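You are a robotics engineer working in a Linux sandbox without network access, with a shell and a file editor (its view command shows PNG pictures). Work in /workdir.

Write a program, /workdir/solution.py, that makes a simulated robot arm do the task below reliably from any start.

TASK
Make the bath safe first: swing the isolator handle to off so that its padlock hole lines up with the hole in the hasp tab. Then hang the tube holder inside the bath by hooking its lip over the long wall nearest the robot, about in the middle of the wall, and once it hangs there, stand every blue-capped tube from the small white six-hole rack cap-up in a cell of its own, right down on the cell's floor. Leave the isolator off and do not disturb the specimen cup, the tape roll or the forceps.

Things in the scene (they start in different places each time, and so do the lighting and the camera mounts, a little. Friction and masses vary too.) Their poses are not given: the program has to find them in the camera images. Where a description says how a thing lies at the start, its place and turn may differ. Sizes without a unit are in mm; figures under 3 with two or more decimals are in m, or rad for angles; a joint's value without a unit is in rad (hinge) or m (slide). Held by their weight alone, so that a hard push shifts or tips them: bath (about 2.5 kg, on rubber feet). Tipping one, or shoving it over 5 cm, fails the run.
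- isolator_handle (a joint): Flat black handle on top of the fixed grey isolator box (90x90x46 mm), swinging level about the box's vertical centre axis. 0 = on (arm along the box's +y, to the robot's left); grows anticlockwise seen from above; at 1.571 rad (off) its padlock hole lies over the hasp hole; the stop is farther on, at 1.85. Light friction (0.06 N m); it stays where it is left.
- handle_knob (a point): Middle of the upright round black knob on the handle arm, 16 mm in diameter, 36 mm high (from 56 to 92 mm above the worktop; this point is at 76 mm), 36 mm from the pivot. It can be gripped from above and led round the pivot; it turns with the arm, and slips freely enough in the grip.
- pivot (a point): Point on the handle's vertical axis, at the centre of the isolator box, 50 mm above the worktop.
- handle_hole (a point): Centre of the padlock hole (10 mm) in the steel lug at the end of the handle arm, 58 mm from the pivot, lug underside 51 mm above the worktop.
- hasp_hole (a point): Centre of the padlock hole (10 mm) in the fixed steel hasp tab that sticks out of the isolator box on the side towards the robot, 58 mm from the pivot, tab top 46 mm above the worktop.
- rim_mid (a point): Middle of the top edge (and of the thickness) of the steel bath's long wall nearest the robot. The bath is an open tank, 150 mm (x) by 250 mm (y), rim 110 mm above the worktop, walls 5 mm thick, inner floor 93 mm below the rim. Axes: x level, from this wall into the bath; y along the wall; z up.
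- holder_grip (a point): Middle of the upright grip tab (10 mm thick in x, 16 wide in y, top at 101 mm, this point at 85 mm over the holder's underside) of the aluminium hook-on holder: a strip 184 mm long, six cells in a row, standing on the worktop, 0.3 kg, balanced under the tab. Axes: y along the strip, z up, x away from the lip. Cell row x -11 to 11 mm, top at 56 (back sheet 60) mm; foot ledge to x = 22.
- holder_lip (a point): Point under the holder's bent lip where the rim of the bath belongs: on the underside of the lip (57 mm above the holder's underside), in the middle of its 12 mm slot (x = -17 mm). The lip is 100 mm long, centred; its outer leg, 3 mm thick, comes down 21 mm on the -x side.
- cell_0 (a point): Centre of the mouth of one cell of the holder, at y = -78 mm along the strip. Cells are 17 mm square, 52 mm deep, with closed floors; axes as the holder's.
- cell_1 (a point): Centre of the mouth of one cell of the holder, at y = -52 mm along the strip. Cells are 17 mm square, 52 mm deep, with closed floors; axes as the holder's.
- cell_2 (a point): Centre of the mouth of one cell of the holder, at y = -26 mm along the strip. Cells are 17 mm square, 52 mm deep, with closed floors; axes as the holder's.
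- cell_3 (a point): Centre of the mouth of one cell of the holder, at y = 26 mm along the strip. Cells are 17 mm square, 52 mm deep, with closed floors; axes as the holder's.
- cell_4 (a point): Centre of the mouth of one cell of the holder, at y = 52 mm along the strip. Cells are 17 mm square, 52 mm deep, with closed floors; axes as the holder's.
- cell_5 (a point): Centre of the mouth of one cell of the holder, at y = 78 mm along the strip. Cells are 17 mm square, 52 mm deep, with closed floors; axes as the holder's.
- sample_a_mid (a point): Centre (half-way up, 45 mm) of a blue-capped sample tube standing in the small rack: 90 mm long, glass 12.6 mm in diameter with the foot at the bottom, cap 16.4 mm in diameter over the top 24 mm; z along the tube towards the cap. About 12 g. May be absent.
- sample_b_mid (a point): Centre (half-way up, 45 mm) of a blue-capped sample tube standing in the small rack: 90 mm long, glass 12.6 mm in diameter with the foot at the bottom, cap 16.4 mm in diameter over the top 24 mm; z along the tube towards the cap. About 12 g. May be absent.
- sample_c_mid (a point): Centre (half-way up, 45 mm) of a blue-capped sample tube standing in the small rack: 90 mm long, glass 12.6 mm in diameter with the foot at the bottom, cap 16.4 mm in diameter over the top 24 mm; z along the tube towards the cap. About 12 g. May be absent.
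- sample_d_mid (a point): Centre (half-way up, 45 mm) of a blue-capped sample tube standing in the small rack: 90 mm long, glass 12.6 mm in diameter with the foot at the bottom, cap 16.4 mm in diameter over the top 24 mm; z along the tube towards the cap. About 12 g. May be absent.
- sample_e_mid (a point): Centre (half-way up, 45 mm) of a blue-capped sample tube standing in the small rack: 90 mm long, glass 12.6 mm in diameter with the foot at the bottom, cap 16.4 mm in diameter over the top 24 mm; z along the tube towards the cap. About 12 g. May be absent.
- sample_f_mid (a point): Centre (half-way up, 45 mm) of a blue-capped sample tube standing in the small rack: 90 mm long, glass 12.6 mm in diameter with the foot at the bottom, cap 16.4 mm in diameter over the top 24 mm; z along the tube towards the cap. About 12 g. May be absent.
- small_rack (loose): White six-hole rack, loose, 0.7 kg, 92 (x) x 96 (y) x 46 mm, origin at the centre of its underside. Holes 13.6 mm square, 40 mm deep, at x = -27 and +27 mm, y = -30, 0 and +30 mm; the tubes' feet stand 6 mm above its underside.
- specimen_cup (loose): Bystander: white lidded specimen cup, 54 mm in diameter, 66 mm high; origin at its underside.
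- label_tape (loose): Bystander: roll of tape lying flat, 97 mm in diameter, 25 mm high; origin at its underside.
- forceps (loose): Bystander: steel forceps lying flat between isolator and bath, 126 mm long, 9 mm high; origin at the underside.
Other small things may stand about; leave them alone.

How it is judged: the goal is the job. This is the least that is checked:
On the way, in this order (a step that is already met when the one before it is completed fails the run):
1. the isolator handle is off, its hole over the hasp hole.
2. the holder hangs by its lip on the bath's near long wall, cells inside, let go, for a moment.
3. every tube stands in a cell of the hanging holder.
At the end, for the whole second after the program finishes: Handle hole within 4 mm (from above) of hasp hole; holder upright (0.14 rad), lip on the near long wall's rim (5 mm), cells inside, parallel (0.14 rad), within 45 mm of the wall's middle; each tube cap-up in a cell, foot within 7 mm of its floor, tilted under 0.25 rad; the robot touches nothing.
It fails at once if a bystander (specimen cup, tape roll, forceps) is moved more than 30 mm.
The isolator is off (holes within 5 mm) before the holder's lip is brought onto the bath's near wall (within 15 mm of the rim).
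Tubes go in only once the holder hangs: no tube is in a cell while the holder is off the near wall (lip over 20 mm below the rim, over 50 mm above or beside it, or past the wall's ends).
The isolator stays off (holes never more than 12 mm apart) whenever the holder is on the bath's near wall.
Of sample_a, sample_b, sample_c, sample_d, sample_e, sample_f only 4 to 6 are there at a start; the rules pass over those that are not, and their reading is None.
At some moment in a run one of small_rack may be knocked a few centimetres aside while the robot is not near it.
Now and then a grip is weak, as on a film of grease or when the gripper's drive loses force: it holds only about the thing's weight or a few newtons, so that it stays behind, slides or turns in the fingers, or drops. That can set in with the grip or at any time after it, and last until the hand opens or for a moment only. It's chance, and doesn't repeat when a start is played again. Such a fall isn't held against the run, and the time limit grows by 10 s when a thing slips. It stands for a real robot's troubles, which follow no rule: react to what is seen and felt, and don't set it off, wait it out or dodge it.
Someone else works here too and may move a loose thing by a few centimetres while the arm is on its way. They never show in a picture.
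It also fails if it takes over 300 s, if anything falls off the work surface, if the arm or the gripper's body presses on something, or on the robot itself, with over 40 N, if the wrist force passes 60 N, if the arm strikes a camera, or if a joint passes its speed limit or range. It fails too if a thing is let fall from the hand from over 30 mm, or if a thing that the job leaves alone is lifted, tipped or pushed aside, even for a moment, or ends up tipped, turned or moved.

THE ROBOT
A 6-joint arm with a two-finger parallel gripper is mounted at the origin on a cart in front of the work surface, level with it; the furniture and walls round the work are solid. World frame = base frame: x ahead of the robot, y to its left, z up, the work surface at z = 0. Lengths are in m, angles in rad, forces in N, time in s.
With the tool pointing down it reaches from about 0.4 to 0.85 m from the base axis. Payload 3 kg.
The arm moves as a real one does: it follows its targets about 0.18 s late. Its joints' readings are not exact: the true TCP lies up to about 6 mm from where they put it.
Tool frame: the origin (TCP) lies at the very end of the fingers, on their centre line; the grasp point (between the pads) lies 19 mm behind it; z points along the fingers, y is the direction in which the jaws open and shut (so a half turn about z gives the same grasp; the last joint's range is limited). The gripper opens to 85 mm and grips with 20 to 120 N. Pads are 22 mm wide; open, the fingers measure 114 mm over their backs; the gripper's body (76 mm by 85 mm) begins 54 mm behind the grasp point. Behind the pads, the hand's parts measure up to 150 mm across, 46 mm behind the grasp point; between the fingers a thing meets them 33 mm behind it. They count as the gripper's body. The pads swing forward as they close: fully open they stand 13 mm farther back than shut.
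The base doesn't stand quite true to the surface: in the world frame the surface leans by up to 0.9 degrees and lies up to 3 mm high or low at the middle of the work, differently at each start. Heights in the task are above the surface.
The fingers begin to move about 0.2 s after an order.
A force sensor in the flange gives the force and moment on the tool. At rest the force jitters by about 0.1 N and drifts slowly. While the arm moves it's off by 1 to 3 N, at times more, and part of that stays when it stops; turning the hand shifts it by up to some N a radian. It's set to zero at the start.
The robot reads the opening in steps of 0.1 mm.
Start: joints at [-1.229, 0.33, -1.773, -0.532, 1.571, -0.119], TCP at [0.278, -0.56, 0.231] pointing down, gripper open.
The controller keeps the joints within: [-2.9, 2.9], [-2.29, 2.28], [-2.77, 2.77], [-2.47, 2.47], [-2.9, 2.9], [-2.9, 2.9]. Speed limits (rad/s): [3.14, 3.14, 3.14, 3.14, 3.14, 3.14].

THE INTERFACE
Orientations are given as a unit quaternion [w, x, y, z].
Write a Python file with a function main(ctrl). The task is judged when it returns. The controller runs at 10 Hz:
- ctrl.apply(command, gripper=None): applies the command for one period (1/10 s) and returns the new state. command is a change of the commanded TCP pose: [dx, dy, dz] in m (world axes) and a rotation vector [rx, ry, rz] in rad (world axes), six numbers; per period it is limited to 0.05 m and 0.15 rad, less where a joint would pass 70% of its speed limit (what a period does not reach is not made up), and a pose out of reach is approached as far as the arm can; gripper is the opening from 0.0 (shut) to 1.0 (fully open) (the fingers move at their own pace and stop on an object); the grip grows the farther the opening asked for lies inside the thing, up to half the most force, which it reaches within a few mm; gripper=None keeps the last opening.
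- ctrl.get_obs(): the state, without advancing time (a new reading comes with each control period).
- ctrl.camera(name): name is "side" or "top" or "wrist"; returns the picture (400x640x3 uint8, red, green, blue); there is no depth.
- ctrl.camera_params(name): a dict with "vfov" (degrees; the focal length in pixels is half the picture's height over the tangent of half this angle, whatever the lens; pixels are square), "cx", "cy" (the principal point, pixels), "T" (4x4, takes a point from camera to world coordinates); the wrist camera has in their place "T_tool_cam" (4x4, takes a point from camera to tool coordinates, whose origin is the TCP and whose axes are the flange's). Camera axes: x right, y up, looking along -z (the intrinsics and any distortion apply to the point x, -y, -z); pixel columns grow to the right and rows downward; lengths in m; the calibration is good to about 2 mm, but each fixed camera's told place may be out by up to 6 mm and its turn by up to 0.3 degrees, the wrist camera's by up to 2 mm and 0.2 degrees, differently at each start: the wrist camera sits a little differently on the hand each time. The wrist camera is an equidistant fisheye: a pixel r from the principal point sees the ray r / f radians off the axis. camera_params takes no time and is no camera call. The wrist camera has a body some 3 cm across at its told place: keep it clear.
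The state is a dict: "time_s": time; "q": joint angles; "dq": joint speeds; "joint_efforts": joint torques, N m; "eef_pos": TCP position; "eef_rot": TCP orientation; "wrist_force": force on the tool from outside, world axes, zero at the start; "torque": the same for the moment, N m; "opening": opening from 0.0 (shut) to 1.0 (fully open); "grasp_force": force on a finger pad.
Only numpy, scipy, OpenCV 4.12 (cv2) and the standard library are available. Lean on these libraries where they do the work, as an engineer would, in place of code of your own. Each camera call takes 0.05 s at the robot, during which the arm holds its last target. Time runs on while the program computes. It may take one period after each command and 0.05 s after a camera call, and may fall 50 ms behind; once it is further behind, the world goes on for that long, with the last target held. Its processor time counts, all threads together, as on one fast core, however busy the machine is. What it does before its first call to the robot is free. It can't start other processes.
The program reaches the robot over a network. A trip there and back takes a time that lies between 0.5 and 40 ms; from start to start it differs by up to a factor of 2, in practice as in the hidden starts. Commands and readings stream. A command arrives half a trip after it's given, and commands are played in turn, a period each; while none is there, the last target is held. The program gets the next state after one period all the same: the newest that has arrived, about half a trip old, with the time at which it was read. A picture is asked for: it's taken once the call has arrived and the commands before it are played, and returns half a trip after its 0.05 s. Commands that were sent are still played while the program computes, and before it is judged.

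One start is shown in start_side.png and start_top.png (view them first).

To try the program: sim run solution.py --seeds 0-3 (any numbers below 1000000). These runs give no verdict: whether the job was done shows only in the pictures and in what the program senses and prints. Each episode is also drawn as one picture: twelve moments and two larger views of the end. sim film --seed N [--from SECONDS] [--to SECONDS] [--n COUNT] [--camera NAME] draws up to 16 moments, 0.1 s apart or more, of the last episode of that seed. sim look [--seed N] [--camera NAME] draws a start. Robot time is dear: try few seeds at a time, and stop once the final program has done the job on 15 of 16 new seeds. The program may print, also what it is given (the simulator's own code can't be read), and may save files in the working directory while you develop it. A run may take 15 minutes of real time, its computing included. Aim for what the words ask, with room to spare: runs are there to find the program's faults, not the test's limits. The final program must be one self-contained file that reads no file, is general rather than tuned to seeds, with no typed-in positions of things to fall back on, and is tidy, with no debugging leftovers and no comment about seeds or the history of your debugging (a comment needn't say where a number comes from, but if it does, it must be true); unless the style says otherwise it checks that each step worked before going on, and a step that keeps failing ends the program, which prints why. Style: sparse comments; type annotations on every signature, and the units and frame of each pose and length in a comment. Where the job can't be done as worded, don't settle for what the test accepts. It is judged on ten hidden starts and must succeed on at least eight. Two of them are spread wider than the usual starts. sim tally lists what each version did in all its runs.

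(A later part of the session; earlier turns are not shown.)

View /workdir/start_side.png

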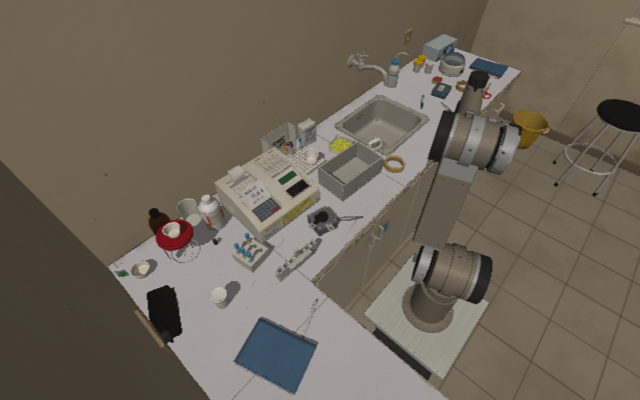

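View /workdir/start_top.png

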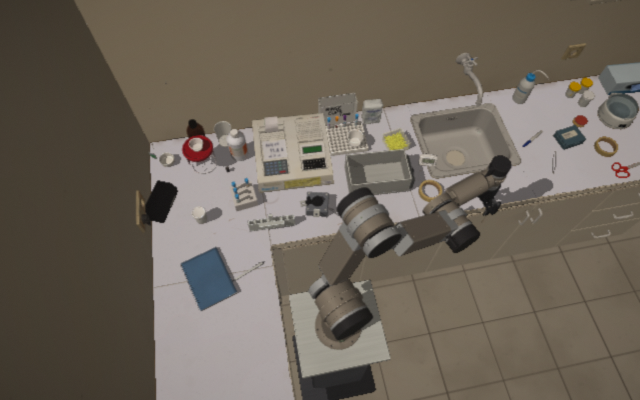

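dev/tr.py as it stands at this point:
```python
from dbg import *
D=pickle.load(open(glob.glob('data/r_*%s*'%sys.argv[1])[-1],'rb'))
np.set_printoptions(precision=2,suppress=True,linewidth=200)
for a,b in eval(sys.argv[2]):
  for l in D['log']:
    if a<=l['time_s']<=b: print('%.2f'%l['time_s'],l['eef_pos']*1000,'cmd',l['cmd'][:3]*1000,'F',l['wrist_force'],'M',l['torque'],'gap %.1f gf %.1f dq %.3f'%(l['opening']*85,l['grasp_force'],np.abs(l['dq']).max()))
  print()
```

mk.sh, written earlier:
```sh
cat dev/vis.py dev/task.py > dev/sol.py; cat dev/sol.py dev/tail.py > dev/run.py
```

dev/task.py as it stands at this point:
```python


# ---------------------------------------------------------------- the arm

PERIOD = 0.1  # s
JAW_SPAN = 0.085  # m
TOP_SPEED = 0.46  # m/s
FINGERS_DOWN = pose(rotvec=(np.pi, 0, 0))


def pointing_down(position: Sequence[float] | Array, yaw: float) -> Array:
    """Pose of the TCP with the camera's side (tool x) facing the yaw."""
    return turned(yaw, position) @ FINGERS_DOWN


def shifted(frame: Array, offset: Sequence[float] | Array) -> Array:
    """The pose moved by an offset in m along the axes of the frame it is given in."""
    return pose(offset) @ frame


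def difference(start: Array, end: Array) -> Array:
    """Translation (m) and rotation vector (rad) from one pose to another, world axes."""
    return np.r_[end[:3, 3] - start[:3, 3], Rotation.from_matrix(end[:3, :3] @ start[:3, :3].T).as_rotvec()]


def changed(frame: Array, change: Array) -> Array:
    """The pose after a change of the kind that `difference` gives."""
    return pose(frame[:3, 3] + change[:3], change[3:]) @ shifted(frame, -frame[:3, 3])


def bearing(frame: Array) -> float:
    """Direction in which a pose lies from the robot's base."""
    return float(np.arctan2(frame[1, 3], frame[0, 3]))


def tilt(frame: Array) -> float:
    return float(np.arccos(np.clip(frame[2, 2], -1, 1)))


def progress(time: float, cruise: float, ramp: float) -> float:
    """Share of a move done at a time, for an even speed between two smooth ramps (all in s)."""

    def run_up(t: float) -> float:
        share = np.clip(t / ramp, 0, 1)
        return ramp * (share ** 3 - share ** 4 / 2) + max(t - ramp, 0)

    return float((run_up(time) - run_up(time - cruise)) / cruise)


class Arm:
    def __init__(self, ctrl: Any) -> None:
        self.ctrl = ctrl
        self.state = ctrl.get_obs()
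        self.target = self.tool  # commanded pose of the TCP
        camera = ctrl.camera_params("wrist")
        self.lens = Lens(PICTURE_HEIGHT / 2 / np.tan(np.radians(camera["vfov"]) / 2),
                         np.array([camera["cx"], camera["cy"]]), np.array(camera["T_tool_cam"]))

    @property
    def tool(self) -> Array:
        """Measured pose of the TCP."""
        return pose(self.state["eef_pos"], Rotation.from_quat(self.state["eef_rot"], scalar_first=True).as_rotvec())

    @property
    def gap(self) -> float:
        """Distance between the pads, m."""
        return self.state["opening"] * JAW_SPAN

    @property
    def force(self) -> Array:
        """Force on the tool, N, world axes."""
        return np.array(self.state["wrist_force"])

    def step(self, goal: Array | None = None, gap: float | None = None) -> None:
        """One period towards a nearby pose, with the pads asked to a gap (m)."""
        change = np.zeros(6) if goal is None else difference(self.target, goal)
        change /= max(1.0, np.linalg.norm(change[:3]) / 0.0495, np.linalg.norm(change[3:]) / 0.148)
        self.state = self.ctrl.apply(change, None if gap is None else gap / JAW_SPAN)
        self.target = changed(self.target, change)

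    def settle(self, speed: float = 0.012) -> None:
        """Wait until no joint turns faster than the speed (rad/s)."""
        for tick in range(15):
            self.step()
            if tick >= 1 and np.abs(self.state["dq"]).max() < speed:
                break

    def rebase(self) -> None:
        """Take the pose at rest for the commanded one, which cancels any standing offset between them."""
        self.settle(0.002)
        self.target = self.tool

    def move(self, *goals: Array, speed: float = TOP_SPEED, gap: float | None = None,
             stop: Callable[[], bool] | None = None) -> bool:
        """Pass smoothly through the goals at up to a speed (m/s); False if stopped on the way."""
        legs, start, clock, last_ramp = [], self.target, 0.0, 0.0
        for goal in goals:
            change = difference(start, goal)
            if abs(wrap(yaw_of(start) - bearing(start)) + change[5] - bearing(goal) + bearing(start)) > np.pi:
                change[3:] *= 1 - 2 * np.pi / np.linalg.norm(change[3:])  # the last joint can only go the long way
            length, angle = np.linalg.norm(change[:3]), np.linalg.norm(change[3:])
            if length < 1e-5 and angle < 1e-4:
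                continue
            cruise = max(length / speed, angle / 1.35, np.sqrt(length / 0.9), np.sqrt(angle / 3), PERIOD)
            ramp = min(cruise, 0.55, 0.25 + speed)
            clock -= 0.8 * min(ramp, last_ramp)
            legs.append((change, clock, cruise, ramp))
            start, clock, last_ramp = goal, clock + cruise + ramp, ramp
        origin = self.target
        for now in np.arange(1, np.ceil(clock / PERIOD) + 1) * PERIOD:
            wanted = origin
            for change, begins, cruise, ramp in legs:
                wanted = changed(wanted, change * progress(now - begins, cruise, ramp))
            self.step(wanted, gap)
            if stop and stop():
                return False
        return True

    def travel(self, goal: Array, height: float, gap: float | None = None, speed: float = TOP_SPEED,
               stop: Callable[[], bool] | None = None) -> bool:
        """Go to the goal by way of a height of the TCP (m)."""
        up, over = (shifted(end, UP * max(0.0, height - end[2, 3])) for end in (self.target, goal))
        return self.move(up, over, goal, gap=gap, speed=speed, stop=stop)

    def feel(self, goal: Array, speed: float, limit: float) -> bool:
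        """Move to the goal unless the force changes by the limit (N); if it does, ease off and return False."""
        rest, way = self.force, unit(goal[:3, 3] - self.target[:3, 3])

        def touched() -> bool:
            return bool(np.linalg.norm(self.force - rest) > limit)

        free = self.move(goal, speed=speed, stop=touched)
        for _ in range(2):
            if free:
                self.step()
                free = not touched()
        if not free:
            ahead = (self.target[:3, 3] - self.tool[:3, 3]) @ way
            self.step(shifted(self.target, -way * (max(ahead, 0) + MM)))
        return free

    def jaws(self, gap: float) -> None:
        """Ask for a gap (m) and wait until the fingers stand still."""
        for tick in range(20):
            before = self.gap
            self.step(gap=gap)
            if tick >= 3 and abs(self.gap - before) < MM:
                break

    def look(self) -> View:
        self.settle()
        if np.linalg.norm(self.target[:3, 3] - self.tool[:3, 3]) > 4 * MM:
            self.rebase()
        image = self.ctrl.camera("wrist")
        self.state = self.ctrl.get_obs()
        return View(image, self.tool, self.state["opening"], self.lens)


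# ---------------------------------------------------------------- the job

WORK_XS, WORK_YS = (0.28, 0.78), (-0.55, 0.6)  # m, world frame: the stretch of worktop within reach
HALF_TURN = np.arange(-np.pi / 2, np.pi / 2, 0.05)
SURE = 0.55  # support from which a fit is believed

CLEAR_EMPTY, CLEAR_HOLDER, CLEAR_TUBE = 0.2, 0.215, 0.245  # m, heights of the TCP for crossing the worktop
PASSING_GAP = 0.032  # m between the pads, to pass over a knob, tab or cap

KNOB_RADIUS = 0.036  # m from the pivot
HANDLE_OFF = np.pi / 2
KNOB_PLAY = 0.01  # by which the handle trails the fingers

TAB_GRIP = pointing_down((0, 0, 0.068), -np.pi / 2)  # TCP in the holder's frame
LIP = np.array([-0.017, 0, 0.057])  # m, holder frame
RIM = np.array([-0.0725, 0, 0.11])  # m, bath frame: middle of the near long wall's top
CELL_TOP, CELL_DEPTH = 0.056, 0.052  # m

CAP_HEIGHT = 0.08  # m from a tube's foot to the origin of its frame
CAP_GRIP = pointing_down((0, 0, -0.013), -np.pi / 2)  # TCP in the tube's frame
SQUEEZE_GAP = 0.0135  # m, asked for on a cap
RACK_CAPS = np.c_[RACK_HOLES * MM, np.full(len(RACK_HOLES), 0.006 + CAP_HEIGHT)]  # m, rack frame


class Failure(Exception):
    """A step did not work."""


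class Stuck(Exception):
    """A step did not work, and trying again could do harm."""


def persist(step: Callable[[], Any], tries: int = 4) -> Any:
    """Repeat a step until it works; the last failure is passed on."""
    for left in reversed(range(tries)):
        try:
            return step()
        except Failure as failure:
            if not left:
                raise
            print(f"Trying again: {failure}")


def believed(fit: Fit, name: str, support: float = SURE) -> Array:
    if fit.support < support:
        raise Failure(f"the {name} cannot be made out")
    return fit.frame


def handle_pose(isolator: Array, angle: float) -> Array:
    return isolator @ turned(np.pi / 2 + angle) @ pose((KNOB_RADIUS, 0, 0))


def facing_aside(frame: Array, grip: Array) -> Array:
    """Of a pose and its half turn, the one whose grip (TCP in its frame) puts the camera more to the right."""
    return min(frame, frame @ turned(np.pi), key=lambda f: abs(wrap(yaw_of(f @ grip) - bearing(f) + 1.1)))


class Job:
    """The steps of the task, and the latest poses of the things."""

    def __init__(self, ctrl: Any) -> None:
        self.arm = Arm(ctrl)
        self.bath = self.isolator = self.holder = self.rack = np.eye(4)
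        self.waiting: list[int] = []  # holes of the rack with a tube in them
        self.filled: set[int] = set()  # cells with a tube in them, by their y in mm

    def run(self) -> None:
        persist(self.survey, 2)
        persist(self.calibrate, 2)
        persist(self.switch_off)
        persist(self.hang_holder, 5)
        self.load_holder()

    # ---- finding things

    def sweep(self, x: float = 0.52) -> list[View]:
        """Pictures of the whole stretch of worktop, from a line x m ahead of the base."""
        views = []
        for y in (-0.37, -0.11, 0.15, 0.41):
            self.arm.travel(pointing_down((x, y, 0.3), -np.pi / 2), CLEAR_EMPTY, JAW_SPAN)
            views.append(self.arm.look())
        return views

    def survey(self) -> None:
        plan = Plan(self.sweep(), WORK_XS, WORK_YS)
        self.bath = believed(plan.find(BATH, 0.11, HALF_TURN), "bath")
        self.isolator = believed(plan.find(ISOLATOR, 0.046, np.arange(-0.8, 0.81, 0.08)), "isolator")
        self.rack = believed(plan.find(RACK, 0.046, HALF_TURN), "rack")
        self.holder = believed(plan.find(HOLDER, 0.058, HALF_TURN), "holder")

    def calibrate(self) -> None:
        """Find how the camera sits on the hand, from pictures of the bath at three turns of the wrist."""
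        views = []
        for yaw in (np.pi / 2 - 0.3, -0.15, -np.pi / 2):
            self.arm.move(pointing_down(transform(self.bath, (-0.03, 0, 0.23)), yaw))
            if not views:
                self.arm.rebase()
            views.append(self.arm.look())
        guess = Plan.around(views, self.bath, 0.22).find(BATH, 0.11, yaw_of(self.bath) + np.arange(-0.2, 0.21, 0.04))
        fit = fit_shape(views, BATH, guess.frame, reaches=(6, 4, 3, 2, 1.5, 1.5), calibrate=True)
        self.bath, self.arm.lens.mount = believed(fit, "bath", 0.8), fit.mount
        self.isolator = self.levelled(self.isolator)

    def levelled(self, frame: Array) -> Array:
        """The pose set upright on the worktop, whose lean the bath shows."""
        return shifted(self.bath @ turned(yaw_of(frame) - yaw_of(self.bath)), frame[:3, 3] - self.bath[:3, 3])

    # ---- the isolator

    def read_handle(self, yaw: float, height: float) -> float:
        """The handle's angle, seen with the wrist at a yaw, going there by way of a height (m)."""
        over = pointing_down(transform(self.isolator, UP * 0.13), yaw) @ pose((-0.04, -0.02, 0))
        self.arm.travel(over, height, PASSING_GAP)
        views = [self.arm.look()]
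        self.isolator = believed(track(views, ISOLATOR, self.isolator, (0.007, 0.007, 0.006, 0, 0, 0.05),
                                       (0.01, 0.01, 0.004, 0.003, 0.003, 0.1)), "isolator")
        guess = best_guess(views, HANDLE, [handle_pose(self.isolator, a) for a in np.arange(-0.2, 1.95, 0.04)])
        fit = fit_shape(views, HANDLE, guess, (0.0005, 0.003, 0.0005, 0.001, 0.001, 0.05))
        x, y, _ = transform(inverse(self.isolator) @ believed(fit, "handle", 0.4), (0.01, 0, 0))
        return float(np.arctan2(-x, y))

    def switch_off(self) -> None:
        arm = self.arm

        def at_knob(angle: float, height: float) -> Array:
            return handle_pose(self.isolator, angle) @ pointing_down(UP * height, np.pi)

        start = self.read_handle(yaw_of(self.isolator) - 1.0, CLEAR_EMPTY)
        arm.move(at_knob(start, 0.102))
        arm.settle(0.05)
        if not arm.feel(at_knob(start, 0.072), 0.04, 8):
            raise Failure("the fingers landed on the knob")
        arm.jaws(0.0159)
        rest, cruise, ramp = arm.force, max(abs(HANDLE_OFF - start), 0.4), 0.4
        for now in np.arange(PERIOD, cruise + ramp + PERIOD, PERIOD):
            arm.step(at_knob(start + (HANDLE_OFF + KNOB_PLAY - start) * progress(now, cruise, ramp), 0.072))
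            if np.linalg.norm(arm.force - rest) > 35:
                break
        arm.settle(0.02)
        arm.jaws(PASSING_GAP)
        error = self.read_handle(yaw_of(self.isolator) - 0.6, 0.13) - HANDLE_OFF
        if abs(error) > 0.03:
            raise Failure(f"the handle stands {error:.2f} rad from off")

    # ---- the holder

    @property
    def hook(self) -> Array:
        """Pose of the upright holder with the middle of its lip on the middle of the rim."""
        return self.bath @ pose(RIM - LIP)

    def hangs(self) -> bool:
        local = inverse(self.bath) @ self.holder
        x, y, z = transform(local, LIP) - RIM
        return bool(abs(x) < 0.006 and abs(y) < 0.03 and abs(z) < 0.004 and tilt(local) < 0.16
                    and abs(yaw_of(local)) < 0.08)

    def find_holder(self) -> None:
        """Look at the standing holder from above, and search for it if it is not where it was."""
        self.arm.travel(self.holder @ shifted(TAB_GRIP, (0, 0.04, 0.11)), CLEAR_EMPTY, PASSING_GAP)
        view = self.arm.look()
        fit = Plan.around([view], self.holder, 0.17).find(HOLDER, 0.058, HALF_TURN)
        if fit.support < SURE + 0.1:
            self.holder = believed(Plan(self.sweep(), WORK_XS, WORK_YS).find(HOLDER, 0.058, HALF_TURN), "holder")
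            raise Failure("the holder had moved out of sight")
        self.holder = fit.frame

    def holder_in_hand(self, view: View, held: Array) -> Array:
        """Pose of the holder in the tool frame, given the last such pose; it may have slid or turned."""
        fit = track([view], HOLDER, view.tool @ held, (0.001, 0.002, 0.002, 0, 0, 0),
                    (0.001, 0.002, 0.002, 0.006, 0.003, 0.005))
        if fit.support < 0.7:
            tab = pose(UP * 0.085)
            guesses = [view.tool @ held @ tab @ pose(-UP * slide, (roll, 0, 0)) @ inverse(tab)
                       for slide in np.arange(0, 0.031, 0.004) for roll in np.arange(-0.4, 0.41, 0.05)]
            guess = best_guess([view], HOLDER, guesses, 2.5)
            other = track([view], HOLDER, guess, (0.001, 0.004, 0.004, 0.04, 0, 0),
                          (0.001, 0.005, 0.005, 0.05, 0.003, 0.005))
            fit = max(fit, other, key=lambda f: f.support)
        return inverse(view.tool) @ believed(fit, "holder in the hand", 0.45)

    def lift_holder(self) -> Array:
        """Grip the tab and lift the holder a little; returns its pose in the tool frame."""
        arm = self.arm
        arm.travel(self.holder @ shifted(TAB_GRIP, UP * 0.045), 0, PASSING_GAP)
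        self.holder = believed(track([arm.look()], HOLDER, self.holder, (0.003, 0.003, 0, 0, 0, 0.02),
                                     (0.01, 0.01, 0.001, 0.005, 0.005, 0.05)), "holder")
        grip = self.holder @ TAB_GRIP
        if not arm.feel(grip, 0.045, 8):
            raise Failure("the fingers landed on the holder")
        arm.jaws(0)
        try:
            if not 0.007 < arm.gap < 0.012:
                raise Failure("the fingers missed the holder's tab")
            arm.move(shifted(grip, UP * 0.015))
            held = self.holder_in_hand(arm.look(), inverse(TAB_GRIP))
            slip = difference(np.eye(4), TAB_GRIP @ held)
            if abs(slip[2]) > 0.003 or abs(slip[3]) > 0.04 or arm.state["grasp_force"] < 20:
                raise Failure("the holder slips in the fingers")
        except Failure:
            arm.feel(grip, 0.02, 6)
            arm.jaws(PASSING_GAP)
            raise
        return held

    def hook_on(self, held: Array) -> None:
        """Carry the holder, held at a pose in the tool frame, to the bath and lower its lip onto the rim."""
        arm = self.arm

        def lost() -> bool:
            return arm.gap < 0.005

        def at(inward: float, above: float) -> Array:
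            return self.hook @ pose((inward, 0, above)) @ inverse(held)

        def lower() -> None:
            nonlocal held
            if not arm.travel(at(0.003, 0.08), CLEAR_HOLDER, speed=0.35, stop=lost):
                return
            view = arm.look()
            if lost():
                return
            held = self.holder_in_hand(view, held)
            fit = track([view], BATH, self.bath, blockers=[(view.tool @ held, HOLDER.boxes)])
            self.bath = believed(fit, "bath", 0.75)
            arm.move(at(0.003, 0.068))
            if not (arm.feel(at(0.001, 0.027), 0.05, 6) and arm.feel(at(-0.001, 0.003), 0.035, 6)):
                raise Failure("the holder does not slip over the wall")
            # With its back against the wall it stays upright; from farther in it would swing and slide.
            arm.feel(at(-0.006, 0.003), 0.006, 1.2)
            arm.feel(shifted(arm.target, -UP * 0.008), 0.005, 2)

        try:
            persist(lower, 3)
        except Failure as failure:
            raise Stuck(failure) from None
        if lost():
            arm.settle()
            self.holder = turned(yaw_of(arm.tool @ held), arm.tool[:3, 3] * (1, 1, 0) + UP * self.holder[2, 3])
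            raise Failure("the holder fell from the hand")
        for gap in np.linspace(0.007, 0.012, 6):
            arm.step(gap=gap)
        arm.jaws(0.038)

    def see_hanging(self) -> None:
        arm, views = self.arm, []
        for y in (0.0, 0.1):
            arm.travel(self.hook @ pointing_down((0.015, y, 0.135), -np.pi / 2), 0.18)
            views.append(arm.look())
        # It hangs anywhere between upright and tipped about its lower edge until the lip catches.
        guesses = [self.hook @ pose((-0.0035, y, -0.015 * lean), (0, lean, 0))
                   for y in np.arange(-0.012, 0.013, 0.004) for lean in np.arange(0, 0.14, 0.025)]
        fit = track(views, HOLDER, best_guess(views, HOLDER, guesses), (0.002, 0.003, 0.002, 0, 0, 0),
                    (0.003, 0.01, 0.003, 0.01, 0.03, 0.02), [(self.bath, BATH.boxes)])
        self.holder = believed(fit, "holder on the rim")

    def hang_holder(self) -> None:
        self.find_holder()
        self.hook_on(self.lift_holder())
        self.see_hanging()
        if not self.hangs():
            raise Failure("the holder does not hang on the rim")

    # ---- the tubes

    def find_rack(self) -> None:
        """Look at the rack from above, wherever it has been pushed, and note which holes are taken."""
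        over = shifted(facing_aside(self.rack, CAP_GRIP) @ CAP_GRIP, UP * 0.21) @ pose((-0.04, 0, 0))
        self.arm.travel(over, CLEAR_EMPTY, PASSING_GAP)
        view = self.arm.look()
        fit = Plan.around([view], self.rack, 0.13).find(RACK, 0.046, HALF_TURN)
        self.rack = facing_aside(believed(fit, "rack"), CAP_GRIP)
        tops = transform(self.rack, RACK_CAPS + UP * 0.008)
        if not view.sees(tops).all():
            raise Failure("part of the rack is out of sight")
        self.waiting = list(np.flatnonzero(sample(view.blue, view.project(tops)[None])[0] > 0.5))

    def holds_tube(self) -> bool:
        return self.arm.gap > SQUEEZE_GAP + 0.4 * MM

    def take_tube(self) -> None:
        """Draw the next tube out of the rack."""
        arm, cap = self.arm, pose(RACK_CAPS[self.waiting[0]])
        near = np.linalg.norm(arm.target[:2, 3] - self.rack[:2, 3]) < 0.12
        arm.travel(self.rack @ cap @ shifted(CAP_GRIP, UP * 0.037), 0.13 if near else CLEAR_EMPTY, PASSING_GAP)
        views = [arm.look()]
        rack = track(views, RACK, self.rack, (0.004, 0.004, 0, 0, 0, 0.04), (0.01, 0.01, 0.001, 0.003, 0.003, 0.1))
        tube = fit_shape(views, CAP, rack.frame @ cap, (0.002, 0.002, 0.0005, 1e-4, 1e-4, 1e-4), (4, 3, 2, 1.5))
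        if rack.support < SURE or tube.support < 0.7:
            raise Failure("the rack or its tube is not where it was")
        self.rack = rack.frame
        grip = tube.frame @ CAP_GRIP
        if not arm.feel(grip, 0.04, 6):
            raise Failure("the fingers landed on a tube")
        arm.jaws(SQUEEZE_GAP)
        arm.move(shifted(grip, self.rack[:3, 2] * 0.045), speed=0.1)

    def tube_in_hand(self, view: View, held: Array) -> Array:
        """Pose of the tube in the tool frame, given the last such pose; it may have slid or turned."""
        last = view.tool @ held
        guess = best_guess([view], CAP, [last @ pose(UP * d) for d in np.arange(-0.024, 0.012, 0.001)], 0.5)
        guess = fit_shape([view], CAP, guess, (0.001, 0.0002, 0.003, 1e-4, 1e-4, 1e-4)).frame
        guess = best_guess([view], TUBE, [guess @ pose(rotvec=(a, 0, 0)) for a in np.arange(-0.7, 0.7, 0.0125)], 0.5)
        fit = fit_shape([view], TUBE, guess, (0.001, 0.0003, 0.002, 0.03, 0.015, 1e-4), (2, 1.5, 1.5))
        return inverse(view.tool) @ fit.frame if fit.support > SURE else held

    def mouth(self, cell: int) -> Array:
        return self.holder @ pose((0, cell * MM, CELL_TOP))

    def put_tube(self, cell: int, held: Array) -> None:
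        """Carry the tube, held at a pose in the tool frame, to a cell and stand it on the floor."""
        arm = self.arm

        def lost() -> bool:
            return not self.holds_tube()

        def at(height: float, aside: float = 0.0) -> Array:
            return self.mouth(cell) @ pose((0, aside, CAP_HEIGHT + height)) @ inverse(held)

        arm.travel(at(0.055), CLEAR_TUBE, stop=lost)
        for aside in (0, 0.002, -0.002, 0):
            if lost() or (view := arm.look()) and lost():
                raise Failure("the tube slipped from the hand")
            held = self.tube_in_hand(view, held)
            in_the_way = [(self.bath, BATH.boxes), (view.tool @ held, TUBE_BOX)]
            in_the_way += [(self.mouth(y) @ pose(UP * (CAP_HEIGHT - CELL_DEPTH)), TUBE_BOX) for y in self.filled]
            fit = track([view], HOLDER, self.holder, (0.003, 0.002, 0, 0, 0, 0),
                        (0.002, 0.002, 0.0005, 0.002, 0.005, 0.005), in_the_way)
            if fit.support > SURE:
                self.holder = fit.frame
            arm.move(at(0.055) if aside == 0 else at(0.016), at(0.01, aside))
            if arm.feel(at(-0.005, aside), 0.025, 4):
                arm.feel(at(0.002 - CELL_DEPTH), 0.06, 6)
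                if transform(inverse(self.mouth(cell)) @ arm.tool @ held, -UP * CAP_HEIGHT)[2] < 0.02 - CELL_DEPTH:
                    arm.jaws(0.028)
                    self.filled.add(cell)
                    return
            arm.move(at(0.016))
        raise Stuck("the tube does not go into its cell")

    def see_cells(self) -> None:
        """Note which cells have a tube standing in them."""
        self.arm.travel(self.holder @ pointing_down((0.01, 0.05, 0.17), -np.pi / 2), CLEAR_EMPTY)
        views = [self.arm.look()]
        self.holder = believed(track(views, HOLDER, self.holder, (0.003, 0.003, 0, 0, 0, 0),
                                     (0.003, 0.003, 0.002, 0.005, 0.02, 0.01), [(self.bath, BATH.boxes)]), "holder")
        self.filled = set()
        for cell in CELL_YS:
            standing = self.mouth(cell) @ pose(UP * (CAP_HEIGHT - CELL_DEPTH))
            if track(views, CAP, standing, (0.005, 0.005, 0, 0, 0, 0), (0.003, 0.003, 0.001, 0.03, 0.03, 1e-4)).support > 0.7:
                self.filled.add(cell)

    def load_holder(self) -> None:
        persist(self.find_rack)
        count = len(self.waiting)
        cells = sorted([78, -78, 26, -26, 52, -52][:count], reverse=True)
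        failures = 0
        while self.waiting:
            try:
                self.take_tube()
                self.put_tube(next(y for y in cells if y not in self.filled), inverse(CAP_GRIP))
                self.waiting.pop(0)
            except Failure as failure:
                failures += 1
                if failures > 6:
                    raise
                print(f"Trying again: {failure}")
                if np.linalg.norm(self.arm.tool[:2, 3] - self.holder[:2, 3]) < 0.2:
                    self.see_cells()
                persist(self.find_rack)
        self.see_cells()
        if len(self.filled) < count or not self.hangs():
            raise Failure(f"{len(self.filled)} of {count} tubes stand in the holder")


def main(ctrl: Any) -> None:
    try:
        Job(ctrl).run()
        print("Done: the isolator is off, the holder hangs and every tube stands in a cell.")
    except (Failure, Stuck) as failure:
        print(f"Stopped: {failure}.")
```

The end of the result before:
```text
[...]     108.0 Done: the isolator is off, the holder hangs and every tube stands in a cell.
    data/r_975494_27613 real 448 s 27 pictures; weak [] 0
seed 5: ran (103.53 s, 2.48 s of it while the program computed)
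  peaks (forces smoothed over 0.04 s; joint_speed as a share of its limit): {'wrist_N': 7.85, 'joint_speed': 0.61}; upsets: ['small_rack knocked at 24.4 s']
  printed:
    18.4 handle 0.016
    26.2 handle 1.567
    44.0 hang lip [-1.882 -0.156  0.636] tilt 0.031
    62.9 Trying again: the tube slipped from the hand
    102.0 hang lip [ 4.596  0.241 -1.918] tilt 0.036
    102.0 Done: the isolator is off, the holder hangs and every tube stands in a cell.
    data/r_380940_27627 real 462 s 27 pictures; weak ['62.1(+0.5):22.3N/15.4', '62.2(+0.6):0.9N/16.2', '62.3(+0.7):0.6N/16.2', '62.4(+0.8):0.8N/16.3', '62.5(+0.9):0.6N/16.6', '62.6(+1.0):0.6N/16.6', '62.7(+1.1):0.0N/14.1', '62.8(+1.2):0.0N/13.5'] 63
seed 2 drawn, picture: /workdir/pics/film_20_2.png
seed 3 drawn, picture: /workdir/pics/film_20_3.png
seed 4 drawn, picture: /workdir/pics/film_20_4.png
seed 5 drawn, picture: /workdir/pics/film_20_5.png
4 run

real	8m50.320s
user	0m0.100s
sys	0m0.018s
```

```bash
cd /workdir && tail -n +14 data/r_400383_27476.txt; for f in 336343_27650 975494_27613; do sed -n '20,32p' data/r_$f.txt; echo; done; tail -n +20 data/r_380940_27627.txt | cut -c1-150; python3 dev/tr.py 336343_27650.pkl "[(38.2,41.6)]"
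```

```text
25.7 handle 1.576
28.0 #11 HOLDER [9] [407.1 295.0 3.0 | -0.000 -0.020 -0.024] 0.91 
28.0 #12 HOLDER [9] [406.3 295.2 1.9 | 0.000 0.009 3.118] 0.51 
29.3 #13 HOLDER [10] [407.1 295.1 1.6 | 0.000 -0.024 -0.023] 0.81 
30.9 feel True peak 2.4/8 left [-0.16   2.188 -0.344]
32.3 #14 HOLDER [11] [407.2 294.4 15.7 | -0.001 -0.026 -0.016] 0.92 
36.1 #15 HOLDER [12] [424.2 -378.5 133.4 | -0.010 -0.020 0.061] 0.88 
36.1 #16 BATH [12] [479.5 -373.4 0.1 | -0.007 -0.026 0.052] 0.91 
37.9 feel True peak 2.1/6 left [-0.26   2.381 -0.385]
39.1 feel True peak 0.8/6 left [-0.247  2.371 -0.409]
40.0 feel False peak 6.1/1.2 left [-2.417  1.515  1.677]
40.6 feel False peak 5.8/2 left [ 0.775  2.02  -6.636]
43.9 #17 HOLDER [13, 14] [419.0 -378.3 52.3 | -0.003 0.003 0.049] 0.84 
43.9 hang lip [-2.193 -2.388  1.261] tilt 0.029
46.8 #18 RACK [15] [505.5 369.5 2.5 | 0.010 -0.001 0.254] 0.77 
48.3 #19 RACK [16] [505.0 369.4 3.3 | 0.008 -0.002 0.259] 0.71 
48.3 #20 CAP [16] [485.5 332.9 89.0 | 0.008 -0.002 0.259] 1.00 
49.8 feel True peak 1.6/6 left [-0.952  3.266 -0.556]
54.1 #21 CAP [17] [415.5 -302.3 247.1 | -0.004 0.003 0.057] 0.88 
54.1 #22 TUBE [17] [415.6 -302.2 247.2 | 0.010 -0.008 0.057] 0.84 in tool [-0.6 0.1 3.4 | 0.013 -0.010 -0.000]
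54.1 #23 HOLDER [17] [419.0 -378.5 52.4 | -0.003 0.003 0.053] 0.88 
56.0 feel True peak 1.5/4 left [-0.232  2.381 -0.346]
57.3 feel True peak 4.0/6 left [-0.567  2.433 -0.878]
61.0 #24 RACK [18] [503.5 368.2 3.7 | 0.006 -0.003 0.242] 0.69 
61.0 #25 CAP [18] [476.6 361.3 89.5 | 0.006 -0.003 0.242] 1.00 
62.6 feel True peak 1.3/6 left [-0.065  1.992 -0.312]
67.0 #26 CAP [19] [416.8 -328.5 246.6 | -0.004 0.003 0.060] 0.84 
67.0 #27 TUBE [19] [416.8 -328.5 246.6 | 0.010 -0.005 0.060] 0.84 in tool [-0.5 0.0 2.5 | 0.013 -0.008 -0.000]
67.0 #28 HOLDER [19] [421.9 -378.1 51.8 | -0.003 0.014 0.054] 0.55 
68.4 feel False peak 19.7/4 left [ -0.956   3.651 -10.538]
69.2 #29 CAP [20] [416.5 -328.5 203.6 | -0.003 0.004 0.059] 0.64 
69.2 #30 TUBE [20] [416.5 -328.5 203.6 | -0.006 -0.000 0.059] 0.69 in tool [-0.4 0.1 2.3 | 0.011 -0.013 -0.000]
69.2 #31 HOLDER [20] [422.3 -378.1 51.6 | -0.003 0.012 0.050] 0.53 
70.5 feel False peak 27.7/4 left [-2.058  3.923 -9.559]
71.4 #32 CAP [21] [417.7 -327.1 204.0 | -0.002 0.003 0.062] 0.65 
71.4 #33 TUBE [21] [417.7 -327.1 204.0 | -0.002 0.001 0.062] 0.69 in tool [-0.4 0.1 2.3 | 0.011 -0.014 -0.000]
71.4 #34 HOLDER [21] [422.0 -378.2 51.9 | -0.003 0.013 0.052] 0.47 
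72.8 feel False peak 26.6/4 left [-2.088  4.418 -9.874]
73.6 #35 CAP [22] [415.9 -329.4 203.9 | -0.003 0.004 0.059] 0.62 
73.6 #36 TUBE [22] [415.9 -329.4 203.9 | -0.003 0.003 0.059] 0.64 in tool [-0.4 0.1 2.3 | 0.010 -0.015 -0.000]
73.6 #37 HOLDER [22] [422.2 -378.1 51.6 | -0.003 0.013 0.051] 0.52 
75.2 feel False peak 27.1/4 left [-2.002  4.083 -9.762]
75.5 Stopped: the tube does not go into its cell.
75.5 weak []
35.9 #15 HOLDER [12] [490.4 -292.7 134.0 | 0.007 -0.010 -0.194] 0.91 
35.9 #16 BATH [12] [542.7 -302.4 0.5 | 0.002 -0.014 -0.194] 0.98 
37.6 feel True peak 1.4/6 left [-0.     0.114 -0.323]
38.8 feel True peak 1.0/6 left [-0.372 -0.513 -0.386]
39.5 feel False peak 3.1/1.2 left [-2.69   0.251  1.654]
40.3 feel False peak 3.0/2 left [ 0.592  0.029 -6.796]
43.8 #17 HOLDER [13, 14] [484.2 -290.8 50.5 | 0.005 0.120 -0.194] 0.85 
43.8 hang lip [ 4.421 -0.04  -0.41 ] tilt 0.135
46.4 #18 RACK [15] [581.5 358.0 7.5 | -0.006 0.002 1.161] 0.86 
47.9 #19 RACK [16] [581.0 357.4 6.9 | -0.006 0.000 1.165] 0.83 
47.9 #20 CAP [16] [596.8 320.4 93.0 | -0.006 0.000 1.165] 0.95 
49.4 feel True peak 0.9/6 left [-0.15   0.239 -0.306]
53.5 #21 CAP [17] [522.1 -219.6 241.4 | 0.005 0.120 -0.194] 0.96 

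35.1 #15 HOLDER [12] [538.2 -281.9 139.2 | -0.010 0.000 -0.199] 0.92 
35.1 #16 BATH [12] [589.9 -292.9 5.8 | -0.012 -0.008 -0.197] 0.98 
36.9 feel True peak 1.4/6 left [ 0.035  0.03  -0.216]
38.0 feel True peak 1.0/6 left [ 0.042  0.05  -0.272]
38.9 feel False peak 9.3/1.2 left [-2.45   0.236  2.083]
39.5 feel False peak 9.2/2 left [ 0.735 -0.173 -6.292]
42.9 #17 HOLDER [13, 14] [532.5 -280.4 55.6 | -0.009 0.118 -0.201] 0.90 
42.9 hang lip [ 4.491  0.266 -1.054] tilt 0.126
45.4 #18 RACK [15] [590.8 310.9 2.3 | 0.006 0.001 1.015] 0.72 
46.8 #19 RACK [16] [589.9 309.6 2.7 | 0.004 0.002 1.013] 0.68 
46.8 #20 CAP [16] [601.1 271.3 88.7 | 0.004 0.002 1.013] 1.00 
48.4 feel True peak 1.6/6 left [-0.104  0.202 -0.138]
52.4 #21 CAP [17] [570.8 -206.6 245.8 | -0.010 0.118 -0.201] 1.00 

36.0 #15 HOLDER [12] [539.9 -257.9 132.9 | 0.007 -0.004 -0.096] 0.89 
36.0 #16 BATH [12] [593.0 -262.0 -0.2 | 0.005 -0.013 -0.097] 0.98 
37.8 feel True peak 2.1/6 left [-0.109  0.092 -0.401]
39.0 feel True peak 1.5/6 left [-0.053  0.209 -0.447]
39.8 feel False peak 7.3/1.2 left [-2.483 -0.007  1.92 ]
40.5 feel False peak 7.4/2 left [ 0.67  -0.053 -6.546]
44.0 #17 HOLDER [13, 14] [533.4 -256.5 52.1 | 0.009 0.018 -0.098] 0.93 
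44.0 hang lip [-1.882 -0.156  0.636] tilt 0.031
46.5 #18 RACK [15] [675.7 298.0 6.0 | 0.002 -0.009 0.545] 0.79 
47.9 #19 RACK [16] [675.4 297.6 5.3 | 0.003 -0.011 0.544] 0.79 
47.9 #20 CAP [16] [666.3 257.6 90.9 | 0.003 -0.011 0.544] 1.00 
49.5 feel True peak 1.6/6 left [-0.191  0.4   -0.379]
53.4 #21 CAP [17] [544.8 -180.9 245.3 | 0.010 0.018 -0.098] 0.96 
53.4 #22 TUBE [17] [544.8 -180.9 245.3 | 0.013 0.021 -0.097] 0.90 in tool [0.4 0.0 0.9 | 0.003 0.003 0.000]
53.4 #23 HOLDER [17] [533.6 -256.6 52.0 | 0.010 0.021 -0.097] 0.94 
55.4 feel True peak 1.8/4 left [ 0.089  0.627 -0.375]
56.7 feel True peak 1.5/6 left [-0.086  0.129 -0.582]
60.0 #24 RACK [18] [674.2 297.7 5.6 | 0.003 -0.013 0.515] 0.86 
60.0 #25 CAP [18] [634.3 310.2 91.3 | 0.003 -0.013 0.515] 1.00 
61.5 feel True peak 0.7/6 left [-0.103  0.068 -0.332]
62.9 Trying again: the tube slipped from the hand
64.3 #26 RACK [19] [673.9 297.2 6.5 | 0.006 -0.000 0.516] 0.81 
65.7 #27 RACK [20] [673.6 297.4 6.4 | 0.004 -0.001 0.515] 0.85 
65.7 #28 CAP [20] [634.9 310.2 92.4 | 0.004 -0.001 0.515] 0.98 
67.3 feel True peak 1.2/6 left [-0.727  1.332 -0.349]
71.4 #29 CAP [21] [540.2 -233.1 245.2 | 0.010 0.021 -0.097] 0.86 
71.4 #30 TUBE [21] [540.3 -233.0 245.3 | 0.023 0.021 -0.097] 0.85 in tool [0.0 0.0 1.5 | 0.014 0.001 0.000]
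71.4 #31 HOLDER [21] [536.7 -257.1 51.3 | 0.010 0.030 -0.100] 0.58 
73.3 feel True peak 1.3/4 left [-0.102  0.085 -0.37 ]
74.6 feel True peak 1.0/6 left [-0.148 -0.065 -0.567]
78.2 #32 RACK [22] [671.7 297.3 5.7 | 0.005 -0.002 0.523] 0.84 
78.2 #33 CAP [22] [709.1 284.6 91.6 | 0.005 -0.002 0.523] 0.95 
79.8 feel True peak 1.0/6 left [-0.122  0.084 -0.393]
84.0 #34 CAP [23] [540.4 -285.5 243.1 | 0.010 0.030 -0.099] 1.00 
84.0 #35 TUBE [23] [540.4 -285.4 243.1 | 0.013 0.031 -0.099] 0.93 in tool [0.4 0.0 0.6 | 0.003 0.002 0.000]
84.0 #36 HOLDER [23] [538.6 -257.7 50.8 | 0.010 0.034 -0.101] 0.85 
85.9 feel True peak 1.6/4 left [ 0.307  0.85  -0.376]
87.2 feel True peak 2.9/6 left [-0.275 -0.237 -0.581]
90.8 #37 RACK [24] [669.8 297.6 5.7 | 0.007 -0.003 0.510] 0.88 
90.8 #38 CAP [24] [692.4 310.7 91.7 | 0.007 -0.003 0.510] 1.00 
92.4 feel True peak 0.9/6 left [-0.113  0.075 -0.341]
96.8 #39 CAP [25] [537.7 -337.9 241.9 | 0.010 0.034 -0.101] 0.89 
96.8 #40 TUBE [25] [537.7 -337.9 241.8 | 0.013 0.038 -0.101] 0.82 in tool [0.5 0.0 0.4 | 0.004 0.004 0.000]
96.8 #41 HOLDER [25] [538.5 -257.8 50.7 | 0.010 0.036 -0.104] 0.88 
98.7 feel True peak 0.9/4 left [-0.058  0.124 -0.354]
100.0 feel True peak 2.0/6 left [ 0.043  0.345 -0.6  ]
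102.0 #42 HOLDER [26] [539.7 -256.7 49.6 | 0.009 0.022 -0.096] 0.70 
102.0 #43 CAP [26] [538.9 -337.6 132.8 | 0.017 0.052 -0.096] 0.97 
102.0 #44 CAP [26] [533.1 -314.7 133.2 | 0.009 0.023 -0.096] 0.38 
102.0 #45 CAP [26] [544.0 -284.7 133.1 | 0.013 0.025 -0.096] 0.97 
102.0 #46 CAP [26] [549.5 -232.3 133.6 | 0.007 0.049 -0.096] 0.77 
102.0 #47 CAP [26] [547.6 -207.3 134.0 | 0.008 0.022 -0.096] 0.17 
102.0 #48 CAP [26] [554.8 -179.8 134.2 | 0.014 0.058 -0.096] 0.88 
102.0 hang lip [ 4.596  0.241 -1.918] tilt 0.036
102.0 Done: the isolator is off, the holder hangs and every tube stands in a cell.
102.0 weak ['62.1(+0.5):22.3N/15.4', '62.2(+0.6):0.9N/16.2', '62.3(+0.7):0.6N/16.2', '62.4(+0.8):0.8N/16.3', '62.5(+0.9):0.6N/16.6', '62.6(+1.0):0.6N/
38.24 [ 486.62 -292.15  139.24] cmd [-0.23  0.05 -3.49] F [-1.29 -0.97 -2.33] M [0.01 0.   0.01] gap 9.0 gf 59.1 dq 0.118
38.34 [ 486.45 -292.02  135.84] cmd [-0.23  0.05 -3.49] F [-0.5  -0.7  -2.21] M [0.02 0.   0.01] gap 9.0 gf 59.1 dq 0.121
38.44 [ 486.26 -291.87  132.39] cmd [-0.2   0.05 -3.01] F [-0.09 -1.33 -3.04] M [0.01 0.   0.01] gap 9.0 gf 59.1 dq 0.120
38.54 [ 486.1  -291.73  129.15] cmd [-0.09  0.02 -1.41] F [-0.64  0.03 -3.41] M [ 0.02 -0.    0.01] gap 9.0 gf 59.1 dq 0.099
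38.64 [ 485.96 -291.62  126.71] cmd [-0.01  0.   -0.15] F [-0.52 -0.25 -3.38] M [0.01 0.   0.01] gap 9.0 gf 59.1 dq 0.068
38.74 [ 485.89 -291.57  125.37] cmd [0. 0. 0.] F [-0.78 -0.55 -3.1 ] M [ 0.02 -0.    0.01] gap 9.0 gf 59.1 dq 0.031
38.84 [ 485.87 -291.56  124.82] cmd [0. 0. 0.] F [-0.71 -0.44 -3.16] M [0.02 0.   0.01] gap 9.0 gf 59.1 dq 0.014
38.94 [ 485.87 -291.55  124.61] cmd [-0.07  0.01 -0.  ] F [-0.46 -0.62 -2.58] M [ 0.02 -0.    0.01] gap 9.0 gf 59.1 dq 0.006
39.04 [ 485.84 -291.53  124.52] cmd [-0.37  0.07 -0.01] F [-0.59 -0.59 -2.95] M [ 0.02 -0.    0.01] gap 9.0 gf 59.1 dq 0.005
39.14 [ 485.67 -291.4   124.36] cmd [-0.57  0.11 -0.01] F [-0.58 -0.46 -2.92] M [ 0.01 -0.    0.01] gap 9.0 gf 59.1 dq 0.011
39.24 [ 485.31 -291.11  123.98] cmd [-0.59  0.12 -0.01] F [-0.69 -0.72 -2.99] M [ 0.02 -0.    0.01] gap 9.0 gf 59.1 dq 0.015
39.34 [ 484.5  -291.27  123.48] cmd [-0.59  0.12 -0.01] F [-0.37 -1.03 -3.  ] M [ 0.01 -0.    0.02] gap 9.0 gf 59.1 dq 0.017
39.44 [ 483.69 -291.35  122.95] cmd [-0.59  0.12 -0.01] F [ 0.71 -0.94 -3.12] M [-0.02 -0.16  0.07] gap 9.0 gf 59.1 dq 0.018
39.54 [ 483.29 -291.36  122.71] cmd [ 1.86 -0.37  0.03] F [ 2.18 -1.31 -2.7 ] M [-0.13 -0.74  0.08] gap 9.0 gf 59.2 dq 0.006
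39.64 [ 483.3  -291.34  122.71] cmd [ 0.    0.   -0.06] F [ 2.24 -1.74 -3.25] M [-0.17 -0.68  0.07] gap 9.0 gf 59.1 dq 0.001
39.74 [ 483.3  -291.33  122.7 ] cmd [ 0.    0.   -0.31] F [ 2.09 -1.65 -3.41] M [-0.17 -0.68  0.07] gap 9.0 gf 59.1 dq 0.001
39.84 [ 483.3  -291.34  122.71] cmd [ 0.    0.   -0.49] F [ 1.94 -1.75 -3.43] M [-0.16 -0.68  0.07] gap 9.0 gf 59.1 dq 0.001
39.94 [ 483.3  -291.34  122.71] cmd [ 0.   0.  -0.5] F [ 1.95 -1.37 -3.17] M [-0.17 -0.68  0.07] gap 9.0 gf 59.1 dq 0.001
40.04 [ 483.3  -291.32  122.7 ] cmd [ 0.   0.  -0.5] F [ 1.89 -1.82 -3.36] M [-0.17 -0.68  0.06] gap 9.0 gf 59.1 dq 0.001
40.14 [ 483.43 -291.45  122.89] cmd [ 0.   0.  -0.5] F [ 0.55 -1.42 -3.31] M [ 0.02 -0.2   0.08] gap 9.0 gf 59.1 dq 0.034
40.24 [ 483.83 -291.78  123.43] cmd [ 0.   0.  -0.5] F [-0.61 -0.85 -3.14] M [0.01 0.01 0.02] gap 9.0 gf 59.1 dq 0.021
40.34 [ 483.99 -291.92  123.21] cmd [0.   0.   2.87] F [-0.55 -0.76 -3.79] M [0.01 0.01 0.02] gap 9.0 gf 59.1 dq 0.012
40.44 [ 483.97 -291.9   123.12] cmd [0. 0. 0.] F [-0.57 -0.76 -2.96] M [ 0.01 -0.01  0.01] gap 9.0 gf 59.1 dq 0.001
40.54 [ 484.63 -292.44  123.85] cmd [0. 0. 0.] F [-0.71 -0.68 -3.5 ] M [-0.   -0.02  0.01] gap 9.0 gf 59.0 dq 0.017
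40.64 [ 485.   -292.72  124.25] cmd [0. 0. 0.] F [-0.86 -0.3  -3.41] M [ 0.02 -0.01  0.01] gap 9.0 gf 59.0 dq 0.007
40.74 [ 484.55 -292.36  123.62] cmd [0. 0. 0.] F [-0.85 -0.65 -3.25] M [0.02 0.   0.01] gap 9.0 gf 59.0 dq 0.020
40.84 [ 484.39 -292.23  123.39] cmd [0. 0. 0.] F [-0.72 -0.68 -3.37] M [ 0.01 -0.01  0.01] gap 9.2 gf 48.7 dq 0.011
40.94 [ 484.35 -292.22  123.32] cmd [0. 0. 0.] F [-1.96 -0.86 -2.85] M [0.03 0.32 0.01] gap 10.0 gf 3.0 dq 0.004
41.04 [ 484.36 -292.21  123.33] cmd [0. 0. 0.] F [-0.39 -0.7  -0.05] M [ 0.02 -0.05  0.01] gap 11.0 gf 0.1 dq 0.001
41.14 [ 484.36 -292.21  123.32] cmd [0. 0. 0.] F [-0.58 -0.7  -0.11] M [ 0.01 -0.02  0.02] gap 12.0 gf 0.0 dq 0.002
41.24 [ 484.22 -292.09  123.56] cmd [0. 0. 0.] F [-0.39 -0.49  0.08] M [ 0.02 -0.02  0.01] gap 21.5 gf 0.1 dq 0.012
41.34 [ 484.31 -292.18  124.04] cmd [0. 0. 0.] F [-0.4  -0.76  0.06] M [ 0.01 -0.01  0.01] gap 36.4 gf 0.0 dq 0.006
41.44 [ 484.37 -292.21  124.26] cmd [0. 0. 0.] F [-0.89 -0.95 -0.12] M [ 0.01 -0.    0.02] gap 38.1 gf 0.0 dq 0.004
41.54 [ 484.38 -292.22  124.36] cmd [0. 0. 0.] F [-0.28 -0.86 -0.18] M [-0.   -0.    0.01] gap 38.1 gf 0.0 dq 0.001
```

```bash
cd /workdir && python3 - <<'E'
s=open('dev/task.py').read()
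def rep(a,b,new):
    global s
    i=s.index(a);j=s.index(b,i);s=s[:i]+new+s[j:]
s=s.replace("> 4 * MM:\n            self.rebase()","> 1.3 * MM:\n            self.rebase()")
s=s.replace('''            if abs(wrap(yaw_of(start) - bearing(start)) + change[5] - bearing(goal) + bearing(start)) > np.pi:''','''            swing = bearing(goal) - bearing(start)
            if abs(wrap(yaw_of(start) - bearing(start)) + change[5] - swing) > np.pi:''')
s=s.replace('''            cruise = max(length / speed, angle / 1.35, np.sqrt(length / 0.9), np.sqrt(angle / 3), PERIOD)''','''            cruise = max(length / speed, angle / 1.35, abs(change[5] - swing) / 1.8,
                         np.sqrt(length / 0.9), np.sqrt(angle / 3), PERIOD)''')
rep("            if not (arm.feel(at(0.001, 0.027)","        try:\n            persist(lower",'''            if not (arm.feel(at(0.001, 0.027), 0.05, 6) and arm.feel(at(0, 0.003), 0.035, 6)):
                raise Failure("the holder does not slip over the wall")
            arm.feel(at(0, -0.003), 0.007, 2)

''')
s=s.replace('''        for gap in np.linspace(0.007, 0.012, 6):
            arm.step(gap=gap)
''','')
open('dev/task.py','w').write(s)
E
sh dev/mk.sh; cat > dev/exp1.py <<'E'

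def dev_hook(r):
    def measure(self,views,tag):
        guesses = [self.hook @ pose((-0.0035, y, -0.015 * lean), (0, lean, 0)) for y in np.arange(-0.004, 0.005, 0.002) for lean in np.arange(0, 0.14, 0.0125)]
        b=fit_shape(views,BATH,self.bath,blockers=[(self.holder,HOLDER.boxes)])
        h=fit_shape(views,HOLDER,best_guess(views,HOLDER,guesses),(.01,.01,.005,.02,.1,.02),blockers=[(self.bath,BATH.boxes)])
        l=inverse(b.frame)@h.frame; self.holder=h.frame
        print(tag,(transform(l,LIP)-RIM)*1e3,Rotation.from_matrix(l[:3,:3]).as_rotvec(),round(b.support,2),round(h.support,2))
    def load(self):
        arm=self.arm;views=[]
        for rv,off in (((0,0.5,0),(0.05,0.03,0.13)),((0.5,0,0),(0.02,-0.06,0.13)),((0,0,0),(0.05,0.04,0.14))):
            arm.move(self.hook@pose(off,rv)@pointing_down((0,0,0),-np.pi/2),gap=0.08);views.append(arm.look());measure(self,views[-1:],'single')
        measure(self,views,'natural')
        for gapx in (-0.0035,-0.0045):
            grip=pointing_down((0,0,0.08),-np.pi/2)
            arm.travel(self.holder@shifted(grip,UP*0.03),0,0.028);arm.settle(.03)
            arm.feel(self.holder@grip,0.04,8);arm.jaws(0.006)
            arm.move(self.hook@pose((-0.001,0,0.003))@grip,speed=0.03);arm.settle(.01)
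            arm.move(self.hook@pose((gapx,0,0.001))@grip,speed=0.01);arm.settle(.003);f0=arm.force
            arm.feel(self.hook@pose((gapx,0,-0.0015))@grip,0.004,3)
            print('before release',arm.force-f0,(inverse(self.hook)@arm.tool@inverse(grip))[:3,3]*1e3)
            for g in np.linspace(0.008,0.012,6): arm.step(gap=g)
            measure(self,[arm.look()],'caged')
            arm.jaws(0.034);measure(self,[arm.look()],'open')
            arm.move(shifted(arm.target,UP*0.04),self.hook@pointing_down((0.03,0.04,0.14),-np.pi/2));measure(self,[arm.look()],'away')
    Job.load_holder=load
E
cat dev/sol.py dev/exp1.py dev/tail.py > dev/run2.py; time sim run dev/run2.py --seeds 2,4
```

```text
seed 2: ran (67.15 s, 2.63 s of it while the program computed)
  peaks (forces smoothed over 0.04 s; joint_speed as a share of its limit): {'wrist_N': 32.26, 'joint_speed': 0.6}; upsets: ['holder was moved 19 mm at 27.6 s', 'small_rack knocked at 50.4 s']
  printed:
    18.1 handle 0.092
    25.7 handle 1.556
    42.5 hang lip [ 4.459 -0.378 -0.324] tilt 0.136
    44.1 single [ 3.431 -0.492 -0.689] [-0.009  0.128  0.003] 1.0 0.92
    45.8 single [ 3.382 -1.98   0.738] [-0.006  0.113 -0.003] 0.86 0.84
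    47.4 single [ 3.644 -0.439 -0.425] [-0.007  0.131 -0.001] 0.99 0.93
    47.4 natural [ 3.116 -0.537 -1.488] [-0.001  0.125 -0.   ] 0.89 0.89
    53.2 before release [-1.205  0.081 -5.363] [-3.259 -1.844 -0.963]
    54.7 caged [-3.468 -1.427  1.058] [-0.002  0.003  0.001] 0.99 0.87
    55.6 open [ 2.854 -1.369  0.814] [0.004 0.127 0.002] 0.94 0.78
    56.9 away [ 3.459 -0.894 -0.891] [-0.006  0.113  0.002] 0.99 0.85
    62.4 before release [-0.204 -0.303 -4.218] [-2.749 -2.091  0.534]
    63.4 caged [-3.778 -1.876  1.178] [0.002 0.003 0.003] 0.99 0.9
    64.3 open [ 2.322 -1.574  0.81 ] [-0.001  0.102 -0.   ] 0.95 0.86
    65.7 away [ 3.476 -1.405 -0.342] [-0.006  0.115  0.002] 0.99 0.87
    65.7 Done: the isolator is off, the holder hangs and every tube stands in a cell.
    data/r_336343_28018 real 261 s 24 pictures; weak ['54.2(+0.4):0.4N/12.0', '54.3(+0.5):0.3N/12.0', '54.4(+0.6):0.3N/12.0', '54.5(+0.7):0.3N/12.0', '54.6(+0.8):0.3N/12.0', '54.7(+0.9):0.3N/12.0', '63.4(+0.4):0.1N/12.0'] 7
seed 4: ran (66.89 s, 2.55 s of it while the program computed)
  peaks (forces smoothed over 0.04 s; joint_speed as a share of its limit): {'wrist_N': 46.19, 'joint_speed': 0.62}
  printed:
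    18.1 handle 0.310
    25.3 handle 1.556
    42.3 hang lip [ 4.406 -0.24  -0.835] tilt 0.127
    44.2 single [ 3.305 -0.228 -1.165] [-0.005  0.131  0.002] 1.0 0.95
    45.8 single [ 3.54  -1.116  0.388] [-0.005  0.11  -0.003] 0.89 0.88
    47.3 single [ 3.599  0.208 -0.61 ] [-0.005  0.137 -0.002] 0.98 0.96
    47.3 natural [ 3.426 -0.255 -0.844] [-0.001  0.132 -0.   ] 0.92 0.89
    53.0 before release [-0.63   0.533 -3.509] [-2.717 -1.87  -0.875]
    54.0 caged [-3.348 -1.055  1.125] [ 0.005  0.002 -0.003] 0.98 0.86
    54.9 open [ 2.86  -0.993  0.124] [0.003 0.112 0.003] 0.9 0.89
    56.5 away [ 3.563 -0.587 -1.013] [ 0.001  0.131 -0.001] 0.98 0.94
    62.0 before release [-1.371  0.194 -3.992] [-3.423 -2.018 -0.574]
    63.1 caged [-4.026 -0.77   1.128] [ 0.002 -0.012  0.006] 0.96 0.86
    63.9 open [ 2.104 -0.453  0.391] [0.003 0.1   0.003] 0.89 0.89
    65.4 away [ 3.579  0.452 -0.676] [-0.006  0.132 -0.002] 0.97 0.9
    65.4 Done: the isolator is off, the holder hangs and every tube stands in a cell.
    data/r_975494_28016 real 260 s 24 pictures; weak ['54.0(+0.4):0.2N/12.0', '54.0(+0.5):0.2N/12.0', '63.0(+0.4):0.6N/12.0', '63.1(+0.5):0.6N/12.0'] 4
seed 2 drawn, picture: /workdir/pics/film_22_2.png
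seed 4 drawn, picture: /workdir/pics/film_22_4.png
2 run

real	4m50.947s
user	0m0.074s
sys	0m0.033s
```

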